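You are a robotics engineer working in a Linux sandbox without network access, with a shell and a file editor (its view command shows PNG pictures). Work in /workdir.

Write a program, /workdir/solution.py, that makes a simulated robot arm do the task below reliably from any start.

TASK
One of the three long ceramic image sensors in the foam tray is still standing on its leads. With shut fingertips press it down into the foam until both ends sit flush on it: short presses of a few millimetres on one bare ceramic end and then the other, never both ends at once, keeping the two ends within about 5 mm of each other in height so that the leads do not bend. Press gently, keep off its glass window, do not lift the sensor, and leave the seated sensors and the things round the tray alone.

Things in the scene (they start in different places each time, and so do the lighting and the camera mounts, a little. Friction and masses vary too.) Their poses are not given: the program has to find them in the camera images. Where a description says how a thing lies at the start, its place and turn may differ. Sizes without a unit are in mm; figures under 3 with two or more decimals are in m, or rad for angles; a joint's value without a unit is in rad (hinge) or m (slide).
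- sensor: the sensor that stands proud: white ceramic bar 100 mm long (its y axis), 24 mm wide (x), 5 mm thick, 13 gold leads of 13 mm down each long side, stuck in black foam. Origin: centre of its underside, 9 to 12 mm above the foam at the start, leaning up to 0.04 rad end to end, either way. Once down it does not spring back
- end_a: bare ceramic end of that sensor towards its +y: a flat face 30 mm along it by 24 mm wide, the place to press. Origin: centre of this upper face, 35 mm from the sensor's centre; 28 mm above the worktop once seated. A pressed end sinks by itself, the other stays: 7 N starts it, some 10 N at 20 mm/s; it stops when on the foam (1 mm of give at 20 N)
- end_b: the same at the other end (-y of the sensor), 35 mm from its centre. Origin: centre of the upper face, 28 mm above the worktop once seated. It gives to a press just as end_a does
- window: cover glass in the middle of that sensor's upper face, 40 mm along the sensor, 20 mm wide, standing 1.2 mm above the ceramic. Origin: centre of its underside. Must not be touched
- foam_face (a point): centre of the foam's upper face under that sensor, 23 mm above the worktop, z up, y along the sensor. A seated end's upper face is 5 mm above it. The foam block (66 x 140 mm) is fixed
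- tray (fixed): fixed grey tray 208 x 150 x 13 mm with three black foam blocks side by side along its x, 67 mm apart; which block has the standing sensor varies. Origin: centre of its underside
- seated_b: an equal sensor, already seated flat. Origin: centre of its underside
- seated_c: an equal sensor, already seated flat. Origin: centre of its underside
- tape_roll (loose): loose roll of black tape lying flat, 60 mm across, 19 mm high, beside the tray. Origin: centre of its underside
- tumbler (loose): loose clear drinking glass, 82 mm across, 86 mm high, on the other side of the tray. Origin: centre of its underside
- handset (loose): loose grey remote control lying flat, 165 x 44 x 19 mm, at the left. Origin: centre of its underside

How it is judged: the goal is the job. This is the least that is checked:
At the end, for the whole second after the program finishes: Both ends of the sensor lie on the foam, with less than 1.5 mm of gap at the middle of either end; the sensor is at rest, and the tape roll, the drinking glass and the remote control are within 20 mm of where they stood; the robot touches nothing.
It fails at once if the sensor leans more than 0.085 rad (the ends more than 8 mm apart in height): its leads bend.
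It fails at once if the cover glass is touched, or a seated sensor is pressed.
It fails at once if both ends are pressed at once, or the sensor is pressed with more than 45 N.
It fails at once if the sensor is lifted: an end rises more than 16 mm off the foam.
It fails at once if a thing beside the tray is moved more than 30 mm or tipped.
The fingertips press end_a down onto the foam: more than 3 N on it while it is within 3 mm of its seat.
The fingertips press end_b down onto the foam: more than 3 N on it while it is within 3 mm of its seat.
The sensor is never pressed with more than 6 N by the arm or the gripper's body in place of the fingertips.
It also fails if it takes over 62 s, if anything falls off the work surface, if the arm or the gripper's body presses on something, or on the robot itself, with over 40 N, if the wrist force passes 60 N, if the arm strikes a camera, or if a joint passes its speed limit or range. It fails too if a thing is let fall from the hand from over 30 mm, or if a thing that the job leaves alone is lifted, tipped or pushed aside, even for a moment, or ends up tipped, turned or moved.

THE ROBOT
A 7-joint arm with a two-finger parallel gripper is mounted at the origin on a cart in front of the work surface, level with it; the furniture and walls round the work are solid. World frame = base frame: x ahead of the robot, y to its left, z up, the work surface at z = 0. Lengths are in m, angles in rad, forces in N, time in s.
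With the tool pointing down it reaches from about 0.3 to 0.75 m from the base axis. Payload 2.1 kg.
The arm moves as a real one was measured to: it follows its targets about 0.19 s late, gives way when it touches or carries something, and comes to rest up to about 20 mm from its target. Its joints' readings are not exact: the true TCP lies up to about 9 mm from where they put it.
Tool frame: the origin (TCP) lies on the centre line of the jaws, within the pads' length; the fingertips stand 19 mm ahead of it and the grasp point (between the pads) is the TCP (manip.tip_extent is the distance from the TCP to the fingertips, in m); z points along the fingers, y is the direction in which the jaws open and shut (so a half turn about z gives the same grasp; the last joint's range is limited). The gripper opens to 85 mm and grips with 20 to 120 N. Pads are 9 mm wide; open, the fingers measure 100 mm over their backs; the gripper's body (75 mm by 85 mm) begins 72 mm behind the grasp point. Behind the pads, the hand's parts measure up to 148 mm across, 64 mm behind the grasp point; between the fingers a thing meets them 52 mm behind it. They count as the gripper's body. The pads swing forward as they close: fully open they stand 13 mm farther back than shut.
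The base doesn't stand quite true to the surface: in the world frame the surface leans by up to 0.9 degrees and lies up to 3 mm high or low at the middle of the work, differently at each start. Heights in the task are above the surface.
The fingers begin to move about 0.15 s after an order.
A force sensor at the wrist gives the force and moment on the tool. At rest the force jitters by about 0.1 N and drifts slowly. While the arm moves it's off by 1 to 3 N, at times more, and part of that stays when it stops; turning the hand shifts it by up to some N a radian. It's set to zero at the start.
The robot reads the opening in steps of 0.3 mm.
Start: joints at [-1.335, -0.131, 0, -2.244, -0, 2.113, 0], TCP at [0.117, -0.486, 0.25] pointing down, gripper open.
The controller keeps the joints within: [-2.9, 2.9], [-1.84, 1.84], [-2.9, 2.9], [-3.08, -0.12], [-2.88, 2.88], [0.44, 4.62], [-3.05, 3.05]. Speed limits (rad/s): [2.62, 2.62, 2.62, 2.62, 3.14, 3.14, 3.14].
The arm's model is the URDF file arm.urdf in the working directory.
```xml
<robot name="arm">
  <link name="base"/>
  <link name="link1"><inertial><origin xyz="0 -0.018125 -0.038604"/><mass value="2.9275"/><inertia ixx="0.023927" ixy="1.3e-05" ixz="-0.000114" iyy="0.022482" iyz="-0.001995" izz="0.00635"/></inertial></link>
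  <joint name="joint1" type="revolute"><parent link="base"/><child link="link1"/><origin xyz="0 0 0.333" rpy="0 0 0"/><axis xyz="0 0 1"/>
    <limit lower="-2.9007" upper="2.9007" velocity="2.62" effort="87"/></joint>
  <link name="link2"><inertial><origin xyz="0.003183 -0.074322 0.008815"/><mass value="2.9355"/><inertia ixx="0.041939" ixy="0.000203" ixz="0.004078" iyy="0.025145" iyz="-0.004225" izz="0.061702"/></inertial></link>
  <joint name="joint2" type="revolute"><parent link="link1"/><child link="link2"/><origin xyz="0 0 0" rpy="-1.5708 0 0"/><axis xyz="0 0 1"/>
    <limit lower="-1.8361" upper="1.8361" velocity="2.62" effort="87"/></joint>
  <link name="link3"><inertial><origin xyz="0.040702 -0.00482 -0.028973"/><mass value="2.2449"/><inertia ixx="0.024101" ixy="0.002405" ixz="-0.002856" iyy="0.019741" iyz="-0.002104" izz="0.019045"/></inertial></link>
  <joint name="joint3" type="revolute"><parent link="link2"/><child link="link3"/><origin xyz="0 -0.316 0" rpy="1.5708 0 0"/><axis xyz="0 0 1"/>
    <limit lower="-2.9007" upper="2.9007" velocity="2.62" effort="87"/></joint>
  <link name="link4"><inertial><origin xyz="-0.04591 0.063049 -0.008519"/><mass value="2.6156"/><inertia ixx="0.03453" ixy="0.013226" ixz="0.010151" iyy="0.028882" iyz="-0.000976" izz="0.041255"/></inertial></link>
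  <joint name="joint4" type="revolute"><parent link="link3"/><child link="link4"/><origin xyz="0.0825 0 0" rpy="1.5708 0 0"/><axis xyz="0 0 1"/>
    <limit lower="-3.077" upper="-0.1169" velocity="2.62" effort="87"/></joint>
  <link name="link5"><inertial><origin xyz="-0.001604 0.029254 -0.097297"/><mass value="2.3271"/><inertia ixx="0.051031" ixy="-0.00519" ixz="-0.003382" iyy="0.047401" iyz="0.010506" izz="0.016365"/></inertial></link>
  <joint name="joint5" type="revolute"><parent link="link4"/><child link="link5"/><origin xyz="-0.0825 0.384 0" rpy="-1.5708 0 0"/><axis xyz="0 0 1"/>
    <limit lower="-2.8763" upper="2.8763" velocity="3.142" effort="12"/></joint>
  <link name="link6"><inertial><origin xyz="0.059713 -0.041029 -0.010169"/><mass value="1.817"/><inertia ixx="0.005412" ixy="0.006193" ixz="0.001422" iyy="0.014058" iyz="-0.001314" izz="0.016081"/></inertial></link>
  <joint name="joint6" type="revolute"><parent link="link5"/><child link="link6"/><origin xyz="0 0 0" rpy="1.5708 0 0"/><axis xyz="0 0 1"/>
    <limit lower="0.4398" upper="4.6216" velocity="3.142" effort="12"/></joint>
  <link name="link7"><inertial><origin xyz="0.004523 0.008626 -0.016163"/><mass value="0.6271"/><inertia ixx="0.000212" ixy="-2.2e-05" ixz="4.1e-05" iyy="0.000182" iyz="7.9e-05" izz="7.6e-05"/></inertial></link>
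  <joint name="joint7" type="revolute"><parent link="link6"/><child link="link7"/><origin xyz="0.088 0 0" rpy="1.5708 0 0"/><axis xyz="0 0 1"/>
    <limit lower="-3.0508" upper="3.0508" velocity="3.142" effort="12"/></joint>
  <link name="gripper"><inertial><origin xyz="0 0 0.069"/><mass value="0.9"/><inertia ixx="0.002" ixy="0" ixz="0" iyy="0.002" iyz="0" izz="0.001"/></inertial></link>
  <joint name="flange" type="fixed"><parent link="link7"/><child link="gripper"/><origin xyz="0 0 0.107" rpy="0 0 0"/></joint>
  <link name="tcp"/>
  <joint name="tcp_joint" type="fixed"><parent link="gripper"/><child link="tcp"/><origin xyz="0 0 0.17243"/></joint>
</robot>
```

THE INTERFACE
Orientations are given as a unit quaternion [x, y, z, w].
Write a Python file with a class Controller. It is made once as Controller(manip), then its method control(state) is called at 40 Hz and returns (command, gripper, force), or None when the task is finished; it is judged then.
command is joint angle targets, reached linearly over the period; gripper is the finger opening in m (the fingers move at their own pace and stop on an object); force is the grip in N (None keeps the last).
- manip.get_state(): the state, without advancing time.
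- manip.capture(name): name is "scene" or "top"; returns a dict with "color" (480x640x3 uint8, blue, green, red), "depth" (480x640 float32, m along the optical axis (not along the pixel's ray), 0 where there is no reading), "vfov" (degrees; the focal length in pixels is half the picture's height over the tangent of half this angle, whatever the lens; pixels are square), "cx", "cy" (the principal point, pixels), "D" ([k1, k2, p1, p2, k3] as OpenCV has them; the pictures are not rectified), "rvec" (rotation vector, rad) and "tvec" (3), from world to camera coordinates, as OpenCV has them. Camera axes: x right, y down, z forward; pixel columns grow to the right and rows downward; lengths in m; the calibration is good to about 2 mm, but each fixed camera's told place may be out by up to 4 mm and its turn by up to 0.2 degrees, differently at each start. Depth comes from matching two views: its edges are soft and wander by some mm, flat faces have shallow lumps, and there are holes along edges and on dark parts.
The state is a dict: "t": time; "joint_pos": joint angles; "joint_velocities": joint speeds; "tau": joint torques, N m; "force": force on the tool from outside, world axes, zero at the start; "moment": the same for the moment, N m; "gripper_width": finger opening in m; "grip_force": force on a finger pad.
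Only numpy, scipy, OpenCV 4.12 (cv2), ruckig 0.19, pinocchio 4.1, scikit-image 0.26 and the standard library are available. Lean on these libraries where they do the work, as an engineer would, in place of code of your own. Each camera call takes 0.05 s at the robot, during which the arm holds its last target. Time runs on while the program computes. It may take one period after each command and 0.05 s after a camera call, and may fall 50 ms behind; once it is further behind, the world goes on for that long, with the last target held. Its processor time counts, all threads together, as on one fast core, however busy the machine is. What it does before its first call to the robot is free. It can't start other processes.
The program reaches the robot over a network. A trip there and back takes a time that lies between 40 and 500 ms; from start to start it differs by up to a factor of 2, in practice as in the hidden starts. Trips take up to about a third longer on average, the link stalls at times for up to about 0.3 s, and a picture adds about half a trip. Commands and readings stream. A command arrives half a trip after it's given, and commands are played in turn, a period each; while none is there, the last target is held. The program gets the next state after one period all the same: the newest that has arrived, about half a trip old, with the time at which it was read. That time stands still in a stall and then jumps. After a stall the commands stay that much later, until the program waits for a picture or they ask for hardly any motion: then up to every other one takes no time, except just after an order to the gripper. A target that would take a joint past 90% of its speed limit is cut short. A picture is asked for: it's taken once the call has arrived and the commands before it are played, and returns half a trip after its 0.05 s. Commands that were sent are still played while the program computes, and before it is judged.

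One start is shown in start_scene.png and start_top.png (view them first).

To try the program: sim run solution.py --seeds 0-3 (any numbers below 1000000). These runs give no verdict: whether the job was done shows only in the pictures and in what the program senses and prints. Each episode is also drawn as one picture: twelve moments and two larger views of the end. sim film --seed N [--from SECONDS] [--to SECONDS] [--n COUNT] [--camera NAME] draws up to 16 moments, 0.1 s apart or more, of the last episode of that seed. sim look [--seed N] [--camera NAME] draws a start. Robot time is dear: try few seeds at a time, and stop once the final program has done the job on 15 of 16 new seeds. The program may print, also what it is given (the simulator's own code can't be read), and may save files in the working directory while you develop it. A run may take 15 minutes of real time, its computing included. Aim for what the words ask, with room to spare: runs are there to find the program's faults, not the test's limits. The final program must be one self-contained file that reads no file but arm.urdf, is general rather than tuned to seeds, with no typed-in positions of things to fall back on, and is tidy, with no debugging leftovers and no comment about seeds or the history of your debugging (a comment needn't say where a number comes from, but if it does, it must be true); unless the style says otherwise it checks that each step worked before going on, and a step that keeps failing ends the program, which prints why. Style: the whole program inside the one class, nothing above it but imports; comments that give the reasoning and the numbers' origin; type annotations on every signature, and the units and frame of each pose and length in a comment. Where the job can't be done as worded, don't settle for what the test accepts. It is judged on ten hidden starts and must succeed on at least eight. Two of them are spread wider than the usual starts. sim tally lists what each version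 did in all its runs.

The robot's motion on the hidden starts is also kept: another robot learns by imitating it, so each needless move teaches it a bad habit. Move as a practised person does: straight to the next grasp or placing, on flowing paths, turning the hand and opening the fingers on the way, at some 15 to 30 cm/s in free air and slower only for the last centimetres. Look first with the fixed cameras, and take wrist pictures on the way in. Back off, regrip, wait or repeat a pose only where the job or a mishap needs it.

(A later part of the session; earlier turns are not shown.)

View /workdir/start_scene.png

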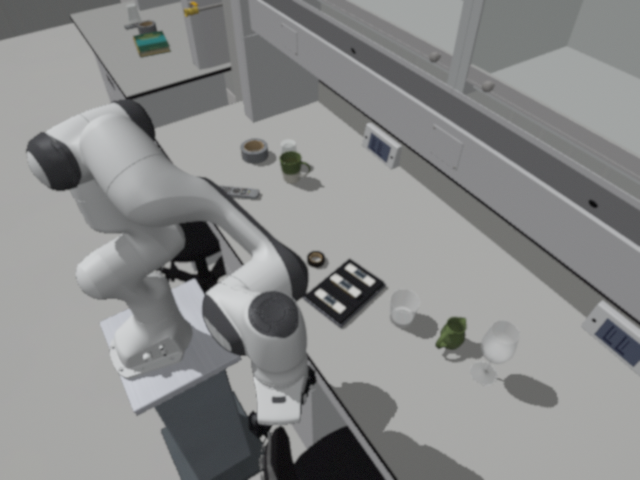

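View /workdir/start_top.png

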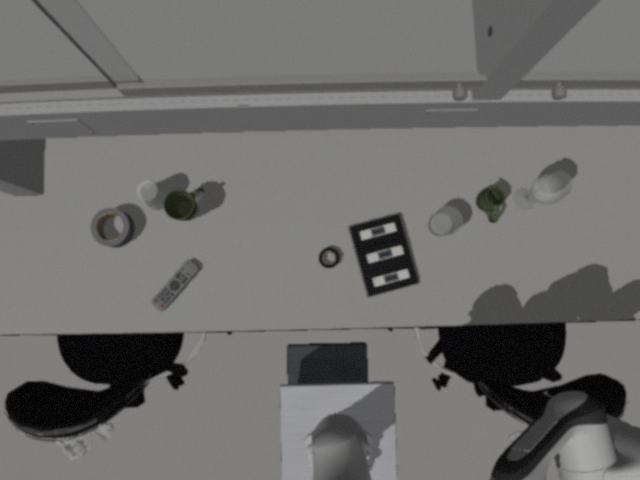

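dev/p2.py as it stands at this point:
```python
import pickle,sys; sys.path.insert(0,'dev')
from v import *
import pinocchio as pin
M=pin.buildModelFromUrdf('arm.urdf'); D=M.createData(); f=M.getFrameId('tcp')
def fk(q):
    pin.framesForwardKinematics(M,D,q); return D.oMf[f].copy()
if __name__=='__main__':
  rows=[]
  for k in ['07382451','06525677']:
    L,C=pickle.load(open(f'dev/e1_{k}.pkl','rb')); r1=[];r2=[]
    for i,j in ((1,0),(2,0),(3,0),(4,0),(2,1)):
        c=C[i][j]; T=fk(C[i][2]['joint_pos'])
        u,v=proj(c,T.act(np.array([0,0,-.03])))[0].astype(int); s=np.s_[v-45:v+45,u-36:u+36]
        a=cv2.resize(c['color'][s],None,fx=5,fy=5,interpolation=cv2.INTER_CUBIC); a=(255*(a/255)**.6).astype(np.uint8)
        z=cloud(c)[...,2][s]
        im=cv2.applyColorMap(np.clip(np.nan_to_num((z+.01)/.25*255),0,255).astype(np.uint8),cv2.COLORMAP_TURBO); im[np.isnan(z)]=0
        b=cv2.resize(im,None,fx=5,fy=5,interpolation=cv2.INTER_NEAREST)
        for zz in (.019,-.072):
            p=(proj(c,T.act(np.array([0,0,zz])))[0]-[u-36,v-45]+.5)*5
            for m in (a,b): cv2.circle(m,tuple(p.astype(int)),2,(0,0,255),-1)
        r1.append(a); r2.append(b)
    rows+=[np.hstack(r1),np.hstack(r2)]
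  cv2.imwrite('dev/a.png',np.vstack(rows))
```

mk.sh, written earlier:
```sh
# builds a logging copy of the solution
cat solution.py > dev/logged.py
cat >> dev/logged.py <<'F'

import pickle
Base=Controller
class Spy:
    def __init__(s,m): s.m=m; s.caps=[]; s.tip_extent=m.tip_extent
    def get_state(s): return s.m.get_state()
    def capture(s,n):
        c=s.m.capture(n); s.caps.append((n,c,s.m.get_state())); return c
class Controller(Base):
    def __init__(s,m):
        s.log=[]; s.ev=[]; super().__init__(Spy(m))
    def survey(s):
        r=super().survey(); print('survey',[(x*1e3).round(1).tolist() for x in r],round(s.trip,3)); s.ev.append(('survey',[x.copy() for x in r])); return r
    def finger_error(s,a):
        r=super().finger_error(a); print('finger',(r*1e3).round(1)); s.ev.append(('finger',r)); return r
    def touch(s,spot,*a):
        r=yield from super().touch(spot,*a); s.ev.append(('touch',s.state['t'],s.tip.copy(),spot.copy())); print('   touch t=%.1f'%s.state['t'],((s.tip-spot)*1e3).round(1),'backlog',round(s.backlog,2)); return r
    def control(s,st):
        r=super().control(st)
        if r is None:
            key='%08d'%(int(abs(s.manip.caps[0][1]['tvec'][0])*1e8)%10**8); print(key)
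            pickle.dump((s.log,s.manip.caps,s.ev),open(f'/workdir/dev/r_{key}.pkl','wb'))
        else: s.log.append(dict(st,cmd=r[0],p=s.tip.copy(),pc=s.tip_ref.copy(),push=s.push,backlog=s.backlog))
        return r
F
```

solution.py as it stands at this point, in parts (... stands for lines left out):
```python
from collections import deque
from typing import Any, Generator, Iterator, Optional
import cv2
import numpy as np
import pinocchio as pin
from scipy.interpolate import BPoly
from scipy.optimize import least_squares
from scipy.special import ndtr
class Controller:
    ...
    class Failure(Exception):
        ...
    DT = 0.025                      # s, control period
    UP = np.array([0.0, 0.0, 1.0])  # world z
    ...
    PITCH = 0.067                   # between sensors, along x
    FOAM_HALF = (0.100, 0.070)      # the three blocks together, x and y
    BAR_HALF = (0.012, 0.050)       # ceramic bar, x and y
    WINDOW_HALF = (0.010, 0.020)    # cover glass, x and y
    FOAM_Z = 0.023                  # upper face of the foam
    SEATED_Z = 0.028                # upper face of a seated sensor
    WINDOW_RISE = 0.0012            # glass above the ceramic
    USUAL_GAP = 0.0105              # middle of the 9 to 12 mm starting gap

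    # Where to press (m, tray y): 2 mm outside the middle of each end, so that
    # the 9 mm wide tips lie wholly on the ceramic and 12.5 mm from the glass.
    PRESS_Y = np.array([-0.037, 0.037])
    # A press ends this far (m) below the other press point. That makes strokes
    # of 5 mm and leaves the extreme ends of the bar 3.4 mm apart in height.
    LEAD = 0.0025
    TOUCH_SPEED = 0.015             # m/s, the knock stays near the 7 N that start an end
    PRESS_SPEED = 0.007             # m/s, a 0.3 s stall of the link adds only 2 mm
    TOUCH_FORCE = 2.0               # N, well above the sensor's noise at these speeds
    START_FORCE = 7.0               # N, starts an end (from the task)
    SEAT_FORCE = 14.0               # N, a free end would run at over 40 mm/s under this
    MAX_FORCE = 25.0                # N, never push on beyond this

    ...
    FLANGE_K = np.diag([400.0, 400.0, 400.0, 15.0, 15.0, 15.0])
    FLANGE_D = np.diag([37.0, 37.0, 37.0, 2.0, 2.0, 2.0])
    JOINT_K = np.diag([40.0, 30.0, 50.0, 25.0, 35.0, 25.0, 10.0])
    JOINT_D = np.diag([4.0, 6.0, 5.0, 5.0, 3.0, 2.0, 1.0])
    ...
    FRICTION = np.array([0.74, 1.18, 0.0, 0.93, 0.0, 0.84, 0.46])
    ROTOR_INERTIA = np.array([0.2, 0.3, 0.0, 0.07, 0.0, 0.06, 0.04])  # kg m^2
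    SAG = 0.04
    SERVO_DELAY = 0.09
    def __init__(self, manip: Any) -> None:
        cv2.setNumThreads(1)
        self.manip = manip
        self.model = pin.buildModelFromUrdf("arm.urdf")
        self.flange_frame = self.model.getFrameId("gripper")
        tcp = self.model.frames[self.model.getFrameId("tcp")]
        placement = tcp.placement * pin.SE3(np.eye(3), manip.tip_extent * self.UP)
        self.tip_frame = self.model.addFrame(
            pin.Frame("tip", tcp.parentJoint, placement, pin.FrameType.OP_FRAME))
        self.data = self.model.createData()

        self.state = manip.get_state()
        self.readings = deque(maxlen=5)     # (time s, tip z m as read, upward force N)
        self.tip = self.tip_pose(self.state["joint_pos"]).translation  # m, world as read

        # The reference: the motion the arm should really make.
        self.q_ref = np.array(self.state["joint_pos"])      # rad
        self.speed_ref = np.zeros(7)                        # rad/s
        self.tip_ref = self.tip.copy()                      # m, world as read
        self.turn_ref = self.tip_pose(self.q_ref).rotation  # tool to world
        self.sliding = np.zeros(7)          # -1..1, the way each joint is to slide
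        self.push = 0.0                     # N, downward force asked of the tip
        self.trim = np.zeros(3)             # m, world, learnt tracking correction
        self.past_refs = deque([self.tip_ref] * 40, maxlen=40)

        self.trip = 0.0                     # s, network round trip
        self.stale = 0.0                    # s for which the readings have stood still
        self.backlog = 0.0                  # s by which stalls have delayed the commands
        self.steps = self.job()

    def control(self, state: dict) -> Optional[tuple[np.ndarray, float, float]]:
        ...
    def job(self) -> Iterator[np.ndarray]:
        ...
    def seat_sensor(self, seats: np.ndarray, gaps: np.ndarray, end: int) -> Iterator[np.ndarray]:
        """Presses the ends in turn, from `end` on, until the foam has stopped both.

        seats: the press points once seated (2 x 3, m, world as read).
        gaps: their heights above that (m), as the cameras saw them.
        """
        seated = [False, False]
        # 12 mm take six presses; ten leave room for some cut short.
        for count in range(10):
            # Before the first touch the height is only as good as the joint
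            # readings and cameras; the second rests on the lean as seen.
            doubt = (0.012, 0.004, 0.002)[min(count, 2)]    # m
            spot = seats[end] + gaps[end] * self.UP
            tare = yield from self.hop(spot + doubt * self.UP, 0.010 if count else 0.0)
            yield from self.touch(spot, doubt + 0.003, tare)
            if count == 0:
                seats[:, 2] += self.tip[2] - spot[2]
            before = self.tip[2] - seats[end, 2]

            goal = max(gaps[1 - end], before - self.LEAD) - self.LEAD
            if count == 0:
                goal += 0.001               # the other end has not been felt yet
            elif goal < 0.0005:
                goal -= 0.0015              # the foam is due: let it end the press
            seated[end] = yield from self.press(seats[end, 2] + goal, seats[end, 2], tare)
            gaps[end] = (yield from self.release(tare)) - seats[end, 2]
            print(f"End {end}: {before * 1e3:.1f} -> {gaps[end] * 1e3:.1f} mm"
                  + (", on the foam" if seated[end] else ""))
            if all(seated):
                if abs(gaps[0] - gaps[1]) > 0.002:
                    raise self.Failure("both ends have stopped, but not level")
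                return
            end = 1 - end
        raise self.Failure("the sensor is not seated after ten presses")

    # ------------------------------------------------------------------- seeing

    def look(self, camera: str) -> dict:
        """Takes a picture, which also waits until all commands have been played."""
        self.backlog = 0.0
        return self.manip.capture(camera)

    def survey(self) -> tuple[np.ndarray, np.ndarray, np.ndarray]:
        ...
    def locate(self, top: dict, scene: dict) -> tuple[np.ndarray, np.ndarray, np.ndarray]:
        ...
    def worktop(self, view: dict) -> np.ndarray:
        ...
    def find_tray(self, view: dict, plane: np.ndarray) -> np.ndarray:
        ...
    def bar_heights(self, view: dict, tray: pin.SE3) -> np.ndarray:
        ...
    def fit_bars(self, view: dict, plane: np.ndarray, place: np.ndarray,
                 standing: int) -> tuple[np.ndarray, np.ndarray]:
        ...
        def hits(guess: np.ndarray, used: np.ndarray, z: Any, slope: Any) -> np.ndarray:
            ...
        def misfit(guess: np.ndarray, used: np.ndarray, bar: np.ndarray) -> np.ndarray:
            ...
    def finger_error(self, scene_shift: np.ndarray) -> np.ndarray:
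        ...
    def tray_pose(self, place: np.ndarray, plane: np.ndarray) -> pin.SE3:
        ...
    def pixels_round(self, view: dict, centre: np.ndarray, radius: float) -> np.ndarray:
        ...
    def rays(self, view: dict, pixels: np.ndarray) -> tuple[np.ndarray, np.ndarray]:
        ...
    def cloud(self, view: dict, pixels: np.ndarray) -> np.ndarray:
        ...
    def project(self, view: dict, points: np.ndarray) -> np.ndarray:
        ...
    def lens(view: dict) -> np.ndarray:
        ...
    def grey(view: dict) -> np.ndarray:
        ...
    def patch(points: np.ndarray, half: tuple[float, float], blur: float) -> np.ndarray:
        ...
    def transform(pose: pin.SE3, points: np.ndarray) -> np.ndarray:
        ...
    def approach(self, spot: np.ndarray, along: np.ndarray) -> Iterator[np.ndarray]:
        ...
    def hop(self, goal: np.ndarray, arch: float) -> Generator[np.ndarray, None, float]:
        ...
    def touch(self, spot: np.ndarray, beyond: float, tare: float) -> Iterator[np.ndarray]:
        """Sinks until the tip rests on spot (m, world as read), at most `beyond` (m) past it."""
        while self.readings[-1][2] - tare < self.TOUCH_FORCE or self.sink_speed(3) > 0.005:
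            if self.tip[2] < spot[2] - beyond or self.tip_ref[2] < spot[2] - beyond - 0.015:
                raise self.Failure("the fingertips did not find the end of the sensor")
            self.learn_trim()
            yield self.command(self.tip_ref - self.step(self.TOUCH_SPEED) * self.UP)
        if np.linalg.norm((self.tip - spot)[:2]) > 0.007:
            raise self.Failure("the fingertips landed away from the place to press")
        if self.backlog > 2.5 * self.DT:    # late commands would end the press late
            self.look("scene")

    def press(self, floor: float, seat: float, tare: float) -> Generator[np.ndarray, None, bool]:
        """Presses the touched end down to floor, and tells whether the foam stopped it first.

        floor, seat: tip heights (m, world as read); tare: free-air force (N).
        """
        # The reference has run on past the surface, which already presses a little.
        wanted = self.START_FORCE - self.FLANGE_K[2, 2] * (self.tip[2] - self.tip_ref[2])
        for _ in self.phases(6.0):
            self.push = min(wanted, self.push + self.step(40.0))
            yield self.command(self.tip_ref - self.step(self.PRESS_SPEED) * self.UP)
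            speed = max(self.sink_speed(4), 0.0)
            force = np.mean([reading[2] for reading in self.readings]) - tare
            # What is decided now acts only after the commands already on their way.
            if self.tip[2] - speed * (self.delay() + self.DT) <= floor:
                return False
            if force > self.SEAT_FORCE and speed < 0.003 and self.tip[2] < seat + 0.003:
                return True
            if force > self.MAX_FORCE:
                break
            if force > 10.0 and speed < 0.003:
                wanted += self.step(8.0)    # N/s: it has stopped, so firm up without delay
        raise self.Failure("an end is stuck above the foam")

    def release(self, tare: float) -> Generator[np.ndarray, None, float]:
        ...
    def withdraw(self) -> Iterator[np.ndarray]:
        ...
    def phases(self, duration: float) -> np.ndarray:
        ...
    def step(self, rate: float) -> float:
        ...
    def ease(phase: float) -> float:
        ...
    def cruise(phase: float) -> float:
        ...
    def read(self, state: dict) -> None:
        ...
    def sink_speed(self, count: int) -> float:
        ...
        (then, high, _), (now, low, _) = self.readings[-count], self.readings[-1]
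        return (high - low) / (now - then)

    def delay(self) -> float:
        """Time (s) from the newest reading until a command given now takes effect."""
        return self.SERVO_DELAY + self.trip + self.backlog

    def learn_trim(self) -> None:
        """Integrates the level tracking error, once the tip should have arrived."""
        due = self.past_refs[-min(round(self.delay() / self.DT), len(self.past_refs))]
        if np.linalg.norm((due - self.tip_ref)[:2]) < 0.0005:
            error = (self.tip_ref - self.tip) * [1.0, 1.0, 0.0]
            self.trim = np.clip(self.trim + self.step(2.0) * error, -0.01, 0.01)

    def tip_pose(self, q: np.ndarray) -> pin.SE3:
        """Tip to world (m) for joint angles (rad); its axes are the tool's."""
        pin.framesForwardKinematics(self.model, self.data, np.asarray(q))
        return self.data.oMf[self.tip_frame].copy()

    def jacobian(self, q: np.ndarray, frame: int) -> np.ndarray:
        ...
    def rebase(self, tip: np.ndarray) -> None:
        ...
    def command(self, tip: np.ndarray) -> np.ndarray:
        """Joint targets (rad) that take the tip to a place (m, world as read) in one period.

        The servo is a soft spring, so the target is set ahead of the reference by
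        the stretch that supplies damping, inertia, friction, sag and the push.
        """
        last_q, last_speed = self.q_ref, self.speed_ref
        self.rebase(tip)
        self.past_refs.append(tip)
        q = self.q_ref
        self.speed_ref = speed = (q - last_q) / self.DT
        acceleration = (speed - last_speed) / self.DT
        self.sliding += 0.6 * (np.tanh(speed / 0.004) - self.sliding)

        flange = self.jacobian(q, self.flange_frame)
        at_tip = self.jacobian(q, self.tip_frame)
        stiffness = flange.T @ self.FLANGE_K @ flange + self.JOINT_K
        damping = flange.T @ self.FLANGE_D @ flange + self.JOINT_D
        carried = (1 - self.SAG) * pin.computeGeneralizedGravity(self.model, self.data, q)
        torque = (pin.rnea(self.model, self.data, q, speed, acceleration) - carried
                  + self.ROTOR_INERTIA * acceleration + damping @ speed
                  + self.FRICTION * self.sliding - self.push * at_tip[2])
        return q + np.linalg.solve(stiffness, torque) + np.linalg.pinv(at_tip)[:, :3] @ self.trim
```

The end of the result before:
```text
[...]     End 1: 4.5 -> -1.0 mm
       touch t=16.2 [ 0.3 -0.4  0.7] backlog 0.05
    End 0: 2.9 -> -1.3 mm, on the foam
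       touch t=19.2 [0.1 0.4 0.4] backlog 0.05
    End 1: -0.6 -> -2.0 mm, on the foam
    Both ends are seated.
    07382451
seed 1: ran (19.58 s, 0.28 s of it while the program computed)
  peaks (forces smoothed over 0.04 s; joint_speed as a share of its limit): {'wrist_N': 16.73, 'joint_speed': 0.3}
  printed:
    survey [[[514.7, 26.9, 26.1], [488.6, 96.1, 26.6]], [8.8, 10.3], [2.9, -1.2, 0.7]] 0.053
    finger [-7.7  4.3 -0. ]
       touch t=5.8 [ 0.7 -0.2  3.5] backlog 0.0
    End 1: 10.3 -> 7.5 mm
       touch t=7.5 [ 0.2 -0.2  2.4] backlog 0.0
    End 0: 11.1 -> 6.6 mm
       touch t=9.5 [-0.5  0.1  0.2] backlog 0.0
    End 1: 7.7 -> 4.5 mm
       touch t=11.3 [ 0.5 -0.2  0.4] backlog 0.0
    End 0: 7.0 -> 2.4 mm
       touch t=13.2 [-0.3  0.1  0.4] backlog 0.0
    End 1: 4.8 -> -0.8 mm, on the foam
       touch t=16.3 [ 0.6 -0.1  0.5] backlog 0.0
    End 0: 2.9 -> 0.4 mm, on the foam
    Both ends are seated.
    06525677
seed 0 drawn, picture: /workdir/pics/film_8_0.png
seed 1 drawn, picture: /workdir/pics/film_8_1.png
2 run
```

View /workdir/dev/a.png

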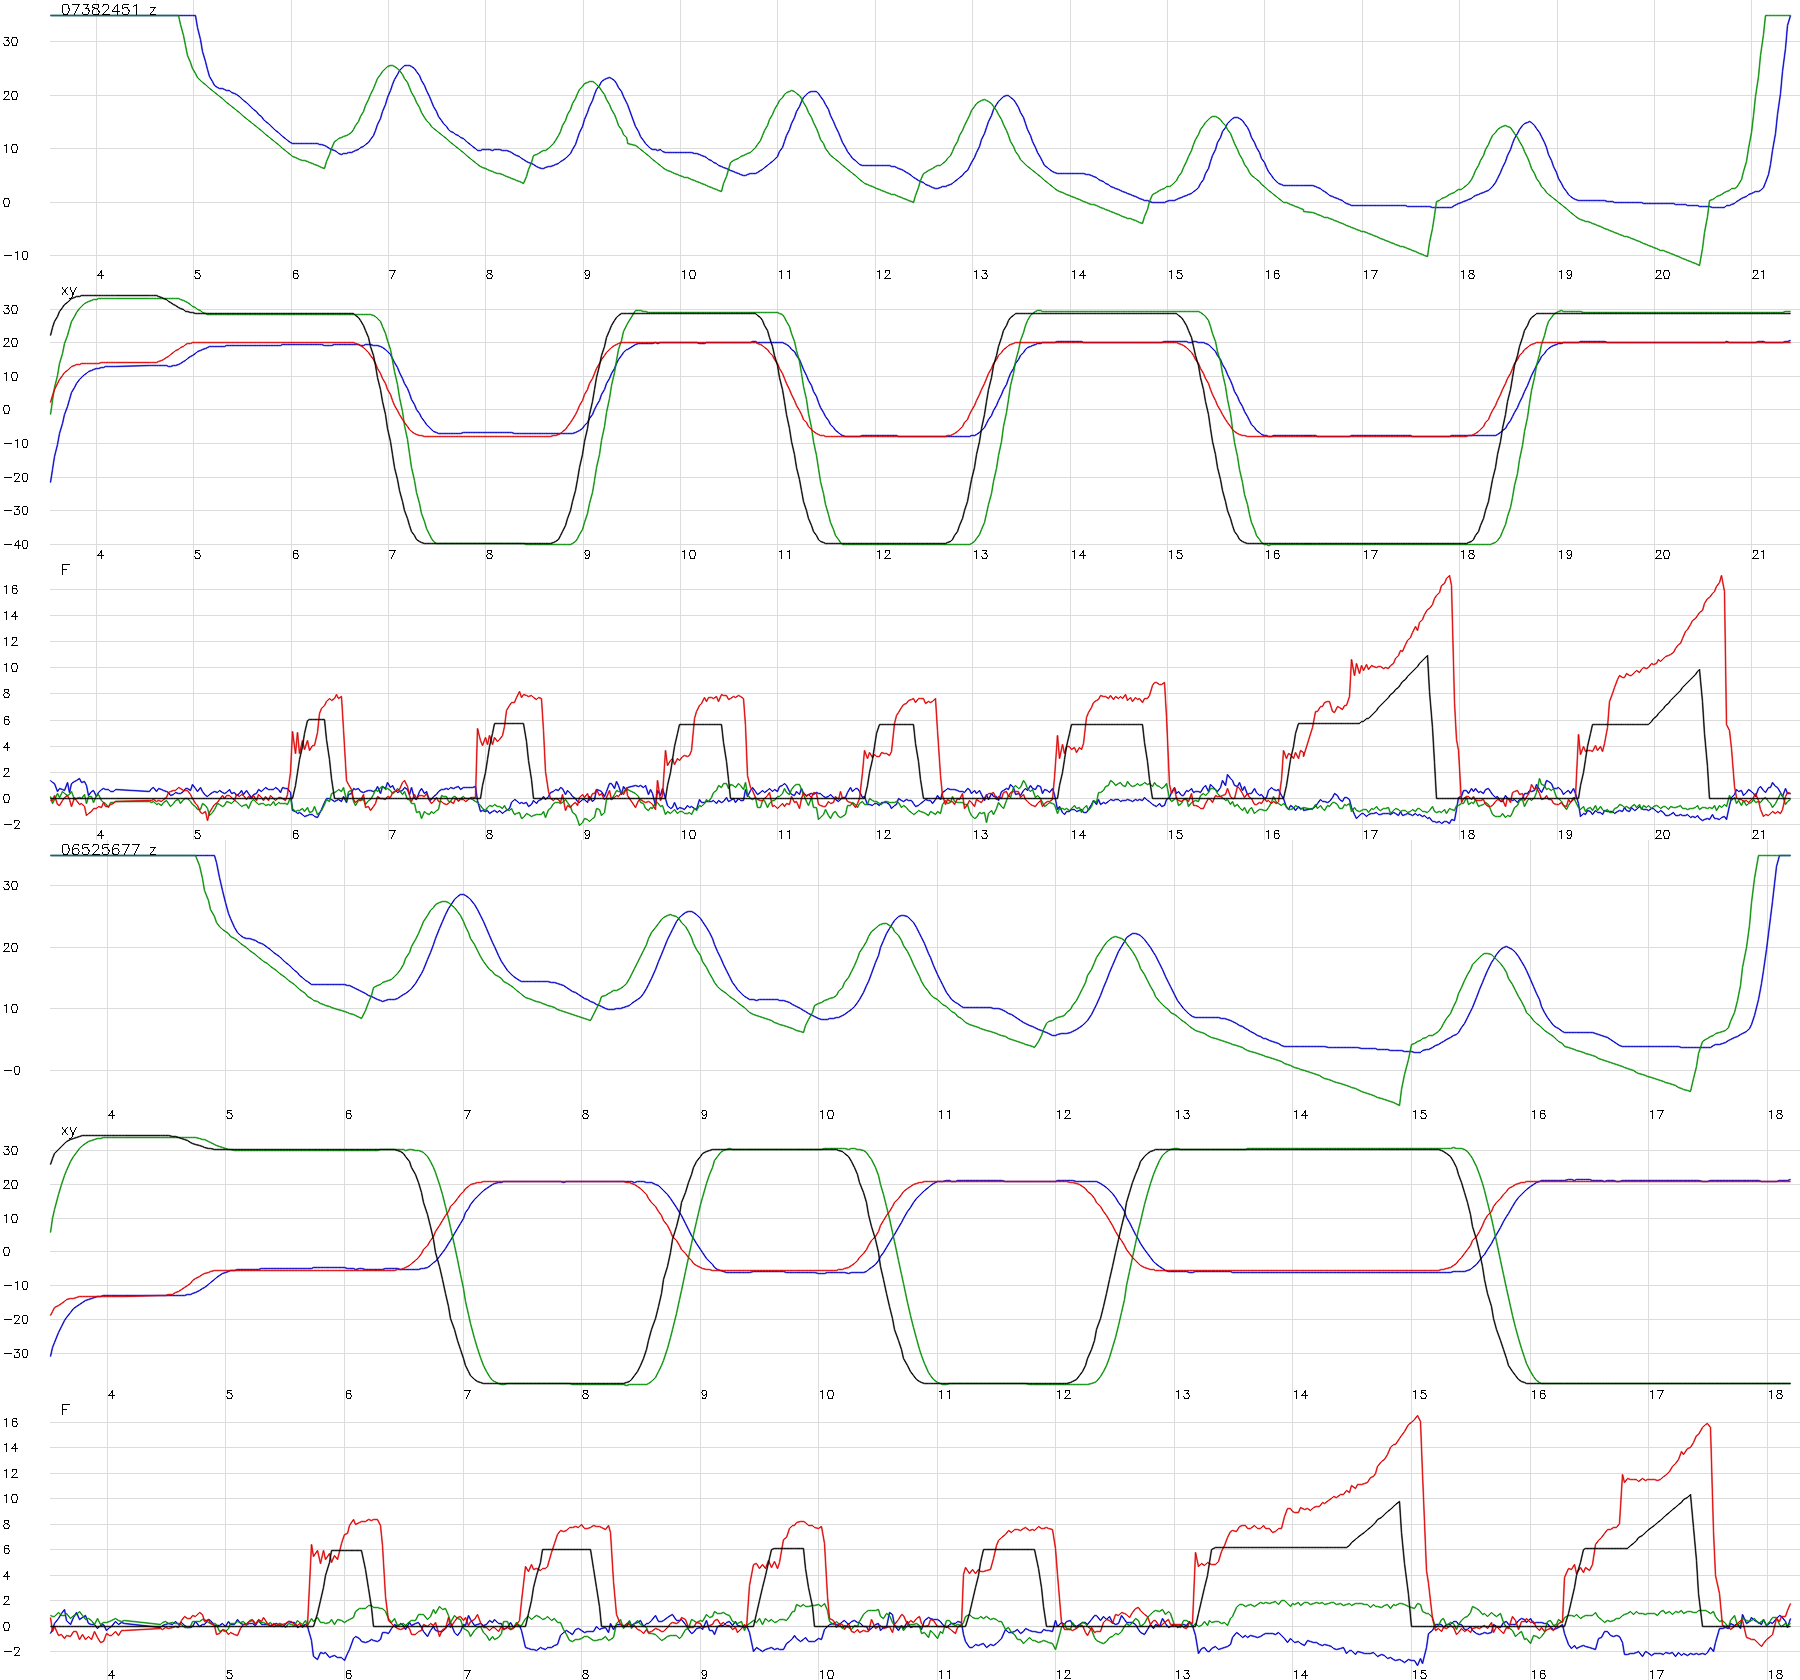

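```bash
cd /workdir; python3 - <<'E'
s=open('solution.py').read()
def rep(a,b):
    global s
    assert s.count(a)==1,a
    s=s.replace(a,b)
a=s.index('    def learn_trim'); b=s.index('    def tip_pose'); s=s[:a]+s[b:]
rep("            self.learn_trim()\n","")
rep('''        self.trim = np.zeros(3)             # m, world, learnt tracking correction
        self.past_refs = deque([self.tip_ref] * 40, maxlen=40)
''','')
rep(" + np.linalg.pinv(at_tip)[:, :3] @ self.trim","")
rep('''            goal = max(gaps[1 - end], before - self.LEAD) - self.LEAD
            if count == 0:
                goal += 0.001               # the other end has not been felt yet
            elif goal < 0.0005:
                goal -= 0.0015              # the foam is due: let it end the press
''','''            goal = self.press_goal(before, gaps[1 - end], count > 0)
''')
rep('''    # ------------------------------------------------------------------- seeing
''','''    def press_goal(self, gap: float, other: float, felt: bool) -> float:
        """The gap (m) to press an end down to, from its own and the other end's (m)."""
        if not felt:
            # The other end has only been seen, so go only a little past level.
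            return other - 0.0015
        # Share out what is left in equal steps, so the last one ends on the foam.
        steps = np.ceil(other / self.LEAD)
        if steps > 1:
            return max(other - other / steps, gap - 2 * self.LEAD)
        # The foam should end this press; the goal only guards the lean if it does not.
        return other - self.MAX_LEAD

    # ------------------------------------------------------------------- seeing
''')
rep("    LEAD = 0.0025\n","    LEAD = 0.0027\n    MAX_LEAD = 0.0042\n")
rep("speed * (self.delay() + self.DT)","speed * self.delay()")
open('solution.py','w').write(s)
E
export OMP_NUM_THREADS=1; python3 dev/off.py 10 22 .3 | grep -v -e End -e Both
sh dev/mk.sh; cp dev/logged.py dev/logged2.py; cat >> dev/logged2.py <<'E'
B2=Controller
class Controller(B2):
    n=0
    def touch(s,*a):
        yield from super().touch(*a); s.n+=1
        if s.n<3: s.look('scene')
E
sim run dev/logged2.py --seeds 2-7 | grep -v -e touch -e drawn
```

```bash
cd /workdir; cat > dev/p4.py <<'E'
import pickle,sys,os; sys.path.insert(0,'dev')
from p2 import *
rows=[]
for fn in sorted(glob.glob('dev/r_*.pkl'),key=os.path.getmtime):
    L,C,E=pickle.load(open(fn,'rb')); col=[]; fe=E[1][1]+E[0][1][2]
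    for i in (2,3,4,5):
        if i>=len(C): col.append(np.zeros_like(col[0])); continue
        n,c,st=C[i]; T=fk(st['joint_pos']); tip=T.act(np.array([0,0,.019]))
        u,v=proj(c,tip)[0].astype(int); s=np.s_[v-24:v+12,u-12:u+12]
        a=cv2.resize(c['color'][s],None,fx=10,fy=10,interpolation=cv2.INTER_CUBIC); a=(255*(a/255)**.7).astype(np.uint8)
        if i==3:
            z=cloud(c)[...,2][s]; a=cv2.applyColorMap(np.clip(np.nan_to_num((z+.01)/.2*255),0,255).astype(np.uint8),cv2.COLORMAP_TURBO); a[np.isnan(z)]=0; a=cv2.resize(a,None,fx=10,fy=10,interpolation=0)
        for d,cl in ((0*fe,(0,0,255)),(fe,(0,255,0))):
          for h in (0,.02,.04):
            p=(proj(c,T.act(np.array([0,0,.019-h]))+d)[0]-[u-12,v-24]+.5)*10; cv2.circle(a,tuple(p.astype(int)),2,cl,-1)
        cv2.putText(a,fn[6:14],(2,12),0,.45,(255,0,255)); col.append(a)
    rows.append(np.vstack(col))
cv2.imwrite('dev/a.png',np.hstack(rows[-8:]))
E
python3 dev/p4.py
```

View /workdir/dev/a.png

```text
seed 2: stopped at 0.34 s: the program stopped with an error, or used up its computing time (0.34 s)
  peaks (forces smoothed over 0.04 s; joint_speed as a share of its limit): {'wrist_N': 0.05, 'joint_speed': 0.0}
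  printed:
    Traceback (most recent call last):
      File "/workdir/dev/logged2.py", line 594, in control
        r=super().control(st)
      File "/workdir/dev/logged2.py", line 101, in control
        return next(self.steps), 0.0, 40.0
               ~~~~^^^^^^^^^^^^
      File "/workdir/dev/logged2.py", line 116, in job
        yield from self.approach(seats[first] + gaps[first] * self.UP, seats[1] - seats[0])
      File "/workdir/dev/logged2.py", line 409, in approach
        yield self.command(curve(np.interp(done * length[-1], length, knots)))
              ~~~~~~~~~~~~^^^^^^^^^^^^^^^^^^^^^^^^^^^^^^^^^^^^^^^^^^^^^^^^^^^^
      File "/workdir/dev/logged2.py", line 561, in command
        self.past_refs.append(tip)
        ^^^^^^^^^^^^^^
    AttributeError: 'Controller' object has no attribute 'past_refs'
    survey [[[600.3, -8.1, 24.1], [623.9, 62.0, 25.0]], [9.9, 10.1], [-2.2, 3.2, 2.1]] 0.067
seed 3: stopped at 0.35 s: the program stopped with an error, or used up its computing time (0.35 s)
  peaks (forces smoothed over 0.04 s; joint_speed as a share of its limit): {'wrist_N': 0.04, 'joint_speed': 0.0}
  printed:
    Traceback (most recent call last):
      File "/workdir/dev/logged2.py", line 594, in control
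        r=super().control(st)
      File "/workdir/dev/logged2.py", line 101, in control
        return next(self.steps), 0.0, 40.0
               ~~~~^^^^^^^^^^^^
      File "/workdir/dev/logged2.py", line 116, in job
        yield from self.approach(seats[first] + gaps[first] * self.UP, seats[1] - seats[0])
      File "/workdir/dev/logged2.py", line 409, in approach
        yield self.command(curve(np.interp(done * length[-1], length, knots)))
              ~~~~~~~~~~~~^^^^^^^^^^^^^^^^^^^^^^^^^^^^^^^^^^^^^^^^^^^^^^^^^^^^
      File "/workdir/dev/logged2.py", line 561, in command
        self.past_refs.append(tip)
        ^^^^^^^^^^^^^^
    AttributeError: 'Controller' object has no attribute 'past_refs'
    survey [[[689.5, -128.9, 26.7], [684.3, -55.0, 26.7]], [10.6, 12.5], [1.3, 2.6, -2.9]] 0.069
seed 4: stopped at 0.31 s: the program stopped with an error, or used up its computing time (0.31 s)
  peaks (forces smoothed over 0.04 s; joint_speed as a share of its limit): {'wrist_N': 0.09, 'joint_speed': 0.0}
  printed:
    Traceback (most recent call last):
      File "/workdir/dev/logged2.py", line 594, in control
        r=super().control(st)
      File "/workdir/dev/logged2.py", line 101, in control
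        return next(self.steps), 0.0, 40.0
               ~~~~^^^^^^^^^^^^
      File "/workdir/dev/logged2.py", line 116, in job
        yield from self.approach(seats[first] + gaps[first] * self.UP, seats[1] - seats[0])
      File "/workdir/dev/logged2.py", line 409, in approach
        yield self.command(curve(np.interp(done * length[-1], length, knots)))
              ~~~~~~~~~~~~^^^^^^^^^^^^^^^^^^^^^^^^^^^^^^^^^^^^^^^^^^^^^^^^^^^^
      File "/workdir/dev/logged2.py", line 561, in command
        self.past_refs.append(tip)
        ^^^^^^^^^^^^^^
    AttributeError: 'Controller' object has no attribute 'past_refs'
    survey [[[507.2, -30.3, 29.5], [531.4, 39.6, 29.0]], [9.3, 10.7], [-0.2, -0.2, 2.7]] 0.058
seed 5: stopped at 0.42 s: the program stopped with an error, or used up its computing time (0.42 s)
  peaks (forces smoothed over 0.04 s; joint_speed as a share of its limit): {'wrist_N': 0.04, 'joint_speed': 0.0}
  printed:
    Traceback (most recent call last):
      File "/workdir/dev/logged2.py", line 594, in control
        r=super().control(st)
      File "/workdir/dev/logged2.py", line 101, in control
        return next(self.steps), 0.0, 40.0
               ~~~~^^^^^^^^^^^^
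      File "/workdir/dev/logged2.py", line 116, in job
        yield from self.approach(seats[first] + gaps[first] * self.UP, seats[1] - seats[0])
      File "/workdir/dev/logged2.py", line 409, in approach
        yield self.command(curve(np.interp(done * length[-1], length, knots)))
              ~~~~~~~~~~~~^^^^^^^^^^^^^^^^^^^^^^^^^^^^^^^^^^^^^^^^^^^^^^^^^^^^
      File "/workdir/dev/logged2.py", line 561, in command
        self.past_refs.append(tip)
        ^^^^^^^^^^^^^^
    AttributeError: 'Controller' object has no attribute 'past_refs'
    survey [[[537.9, -0.6, 26.1], [550.2, 72.4, 27.0]], [10.3, 10.4], [1.8, 1.4, -2.5]] 0.092
seed 6: stopped at 0.31 s: the program stopped with an error, or used up its computing time (0.31 s)
  peaks (forces smoothed over 0.04 s; joint_speed as a share of its limit): {'wrist_N': 0.04, 'joint_speed': 0.0}
  printed:
    Traceback (most recent call last):
      File "/workdir/dev/logged2.py", line 594, in control
        r=super().control(st)
      File "/workdir/dev/logged2.py", line 101, in control
        return next(self.steps), 0.0, 40.0
               ~~~~^^^^^^^^^^^^
      File "/workdir/dev/logged2.py", line 116, in job
        yield from self.approach(seats[first] + gaps[first] * self.UP, seats[1] - seats[0])
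      File "/workdir/dev/logged2.py", line 409, in approach
        yield self.command(curve(np.interp(done * length[-1], length, knots)))
              ~~~~~~~~~~~~^^^^^^^^^^^^^^^^^^^^^^^^^^^^^^^^^^^^^^^^^^^^^^^^^^^^
      File "/workdir/dev/logged2.py", line 561, in command
        self.past_refs.append(tip)
        ^^^^^^^^^^^^^^
    AttributeError: 'Controller' object has no attribute 'past_refs'
    survey [[[507.1, -84.1, 34.3], [514.3, -10.5, 34.3]], [11.2, 10.0], [-0.3, 0.4, 1.6]] 0.058
seed 7: ran (2.83 s, 0.51 s of it while the program computed)
  peaks (forces smoothed over 0.04 s; joint_speed as a share of its limit): {'wrist_N': 0.05, 'joint_speed': 0.0}
  printed:
    Stopped before moving: there is no depth on one of the sensors
    04762533
6 run
Traceback (most recent call last):
  File "/workdir/dev/off.py", line 56, in <module>
    L=run(sd,float(sys.argv[3])); L=L[L[:,0]>3.3]; t=L[:,0]
  File "/workdir/dev/off.py", line 44, in run
    r=c.control(st)
  File "/workdir/solution.py", line 101, in control
    return next(self.steps), 0.0, 40.0
           ~~~~^^^^^^^^^^^^
  File "/workdir/solution.py", line 116, in job
    yield from self.approach(seats[first] + gaps[first] * self.UP, seats[1] - seats[0])
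  File "/workdir/solution.py", line 409, in approach
    yield self.command(curve(np.interp(done * length[-1], length, knots)))
          ~~~~~~~~~~~~^^^^^^^^^^^^^^^^^^^^^^^^^^^^^^^^^^^^^^^^^^^^^^^^^^^^
  File "/workdir/solution.py", line 561, in command
    self.past_refs.append(tip)
    ^^^^^^^^^^^^^^
AttributeError: 'C' object has no attribute 'past_refs'
```

```text
Traceback (most recent call last):
  File "/workdir/dev/p4.py", line 5, in <module>
    L,C,E=pickle.load(open(fn,'rb')); col=[]; fe=E[1][1]+E[0][1][2]
                                                 ~^^^
IndexError: list index out of range
```

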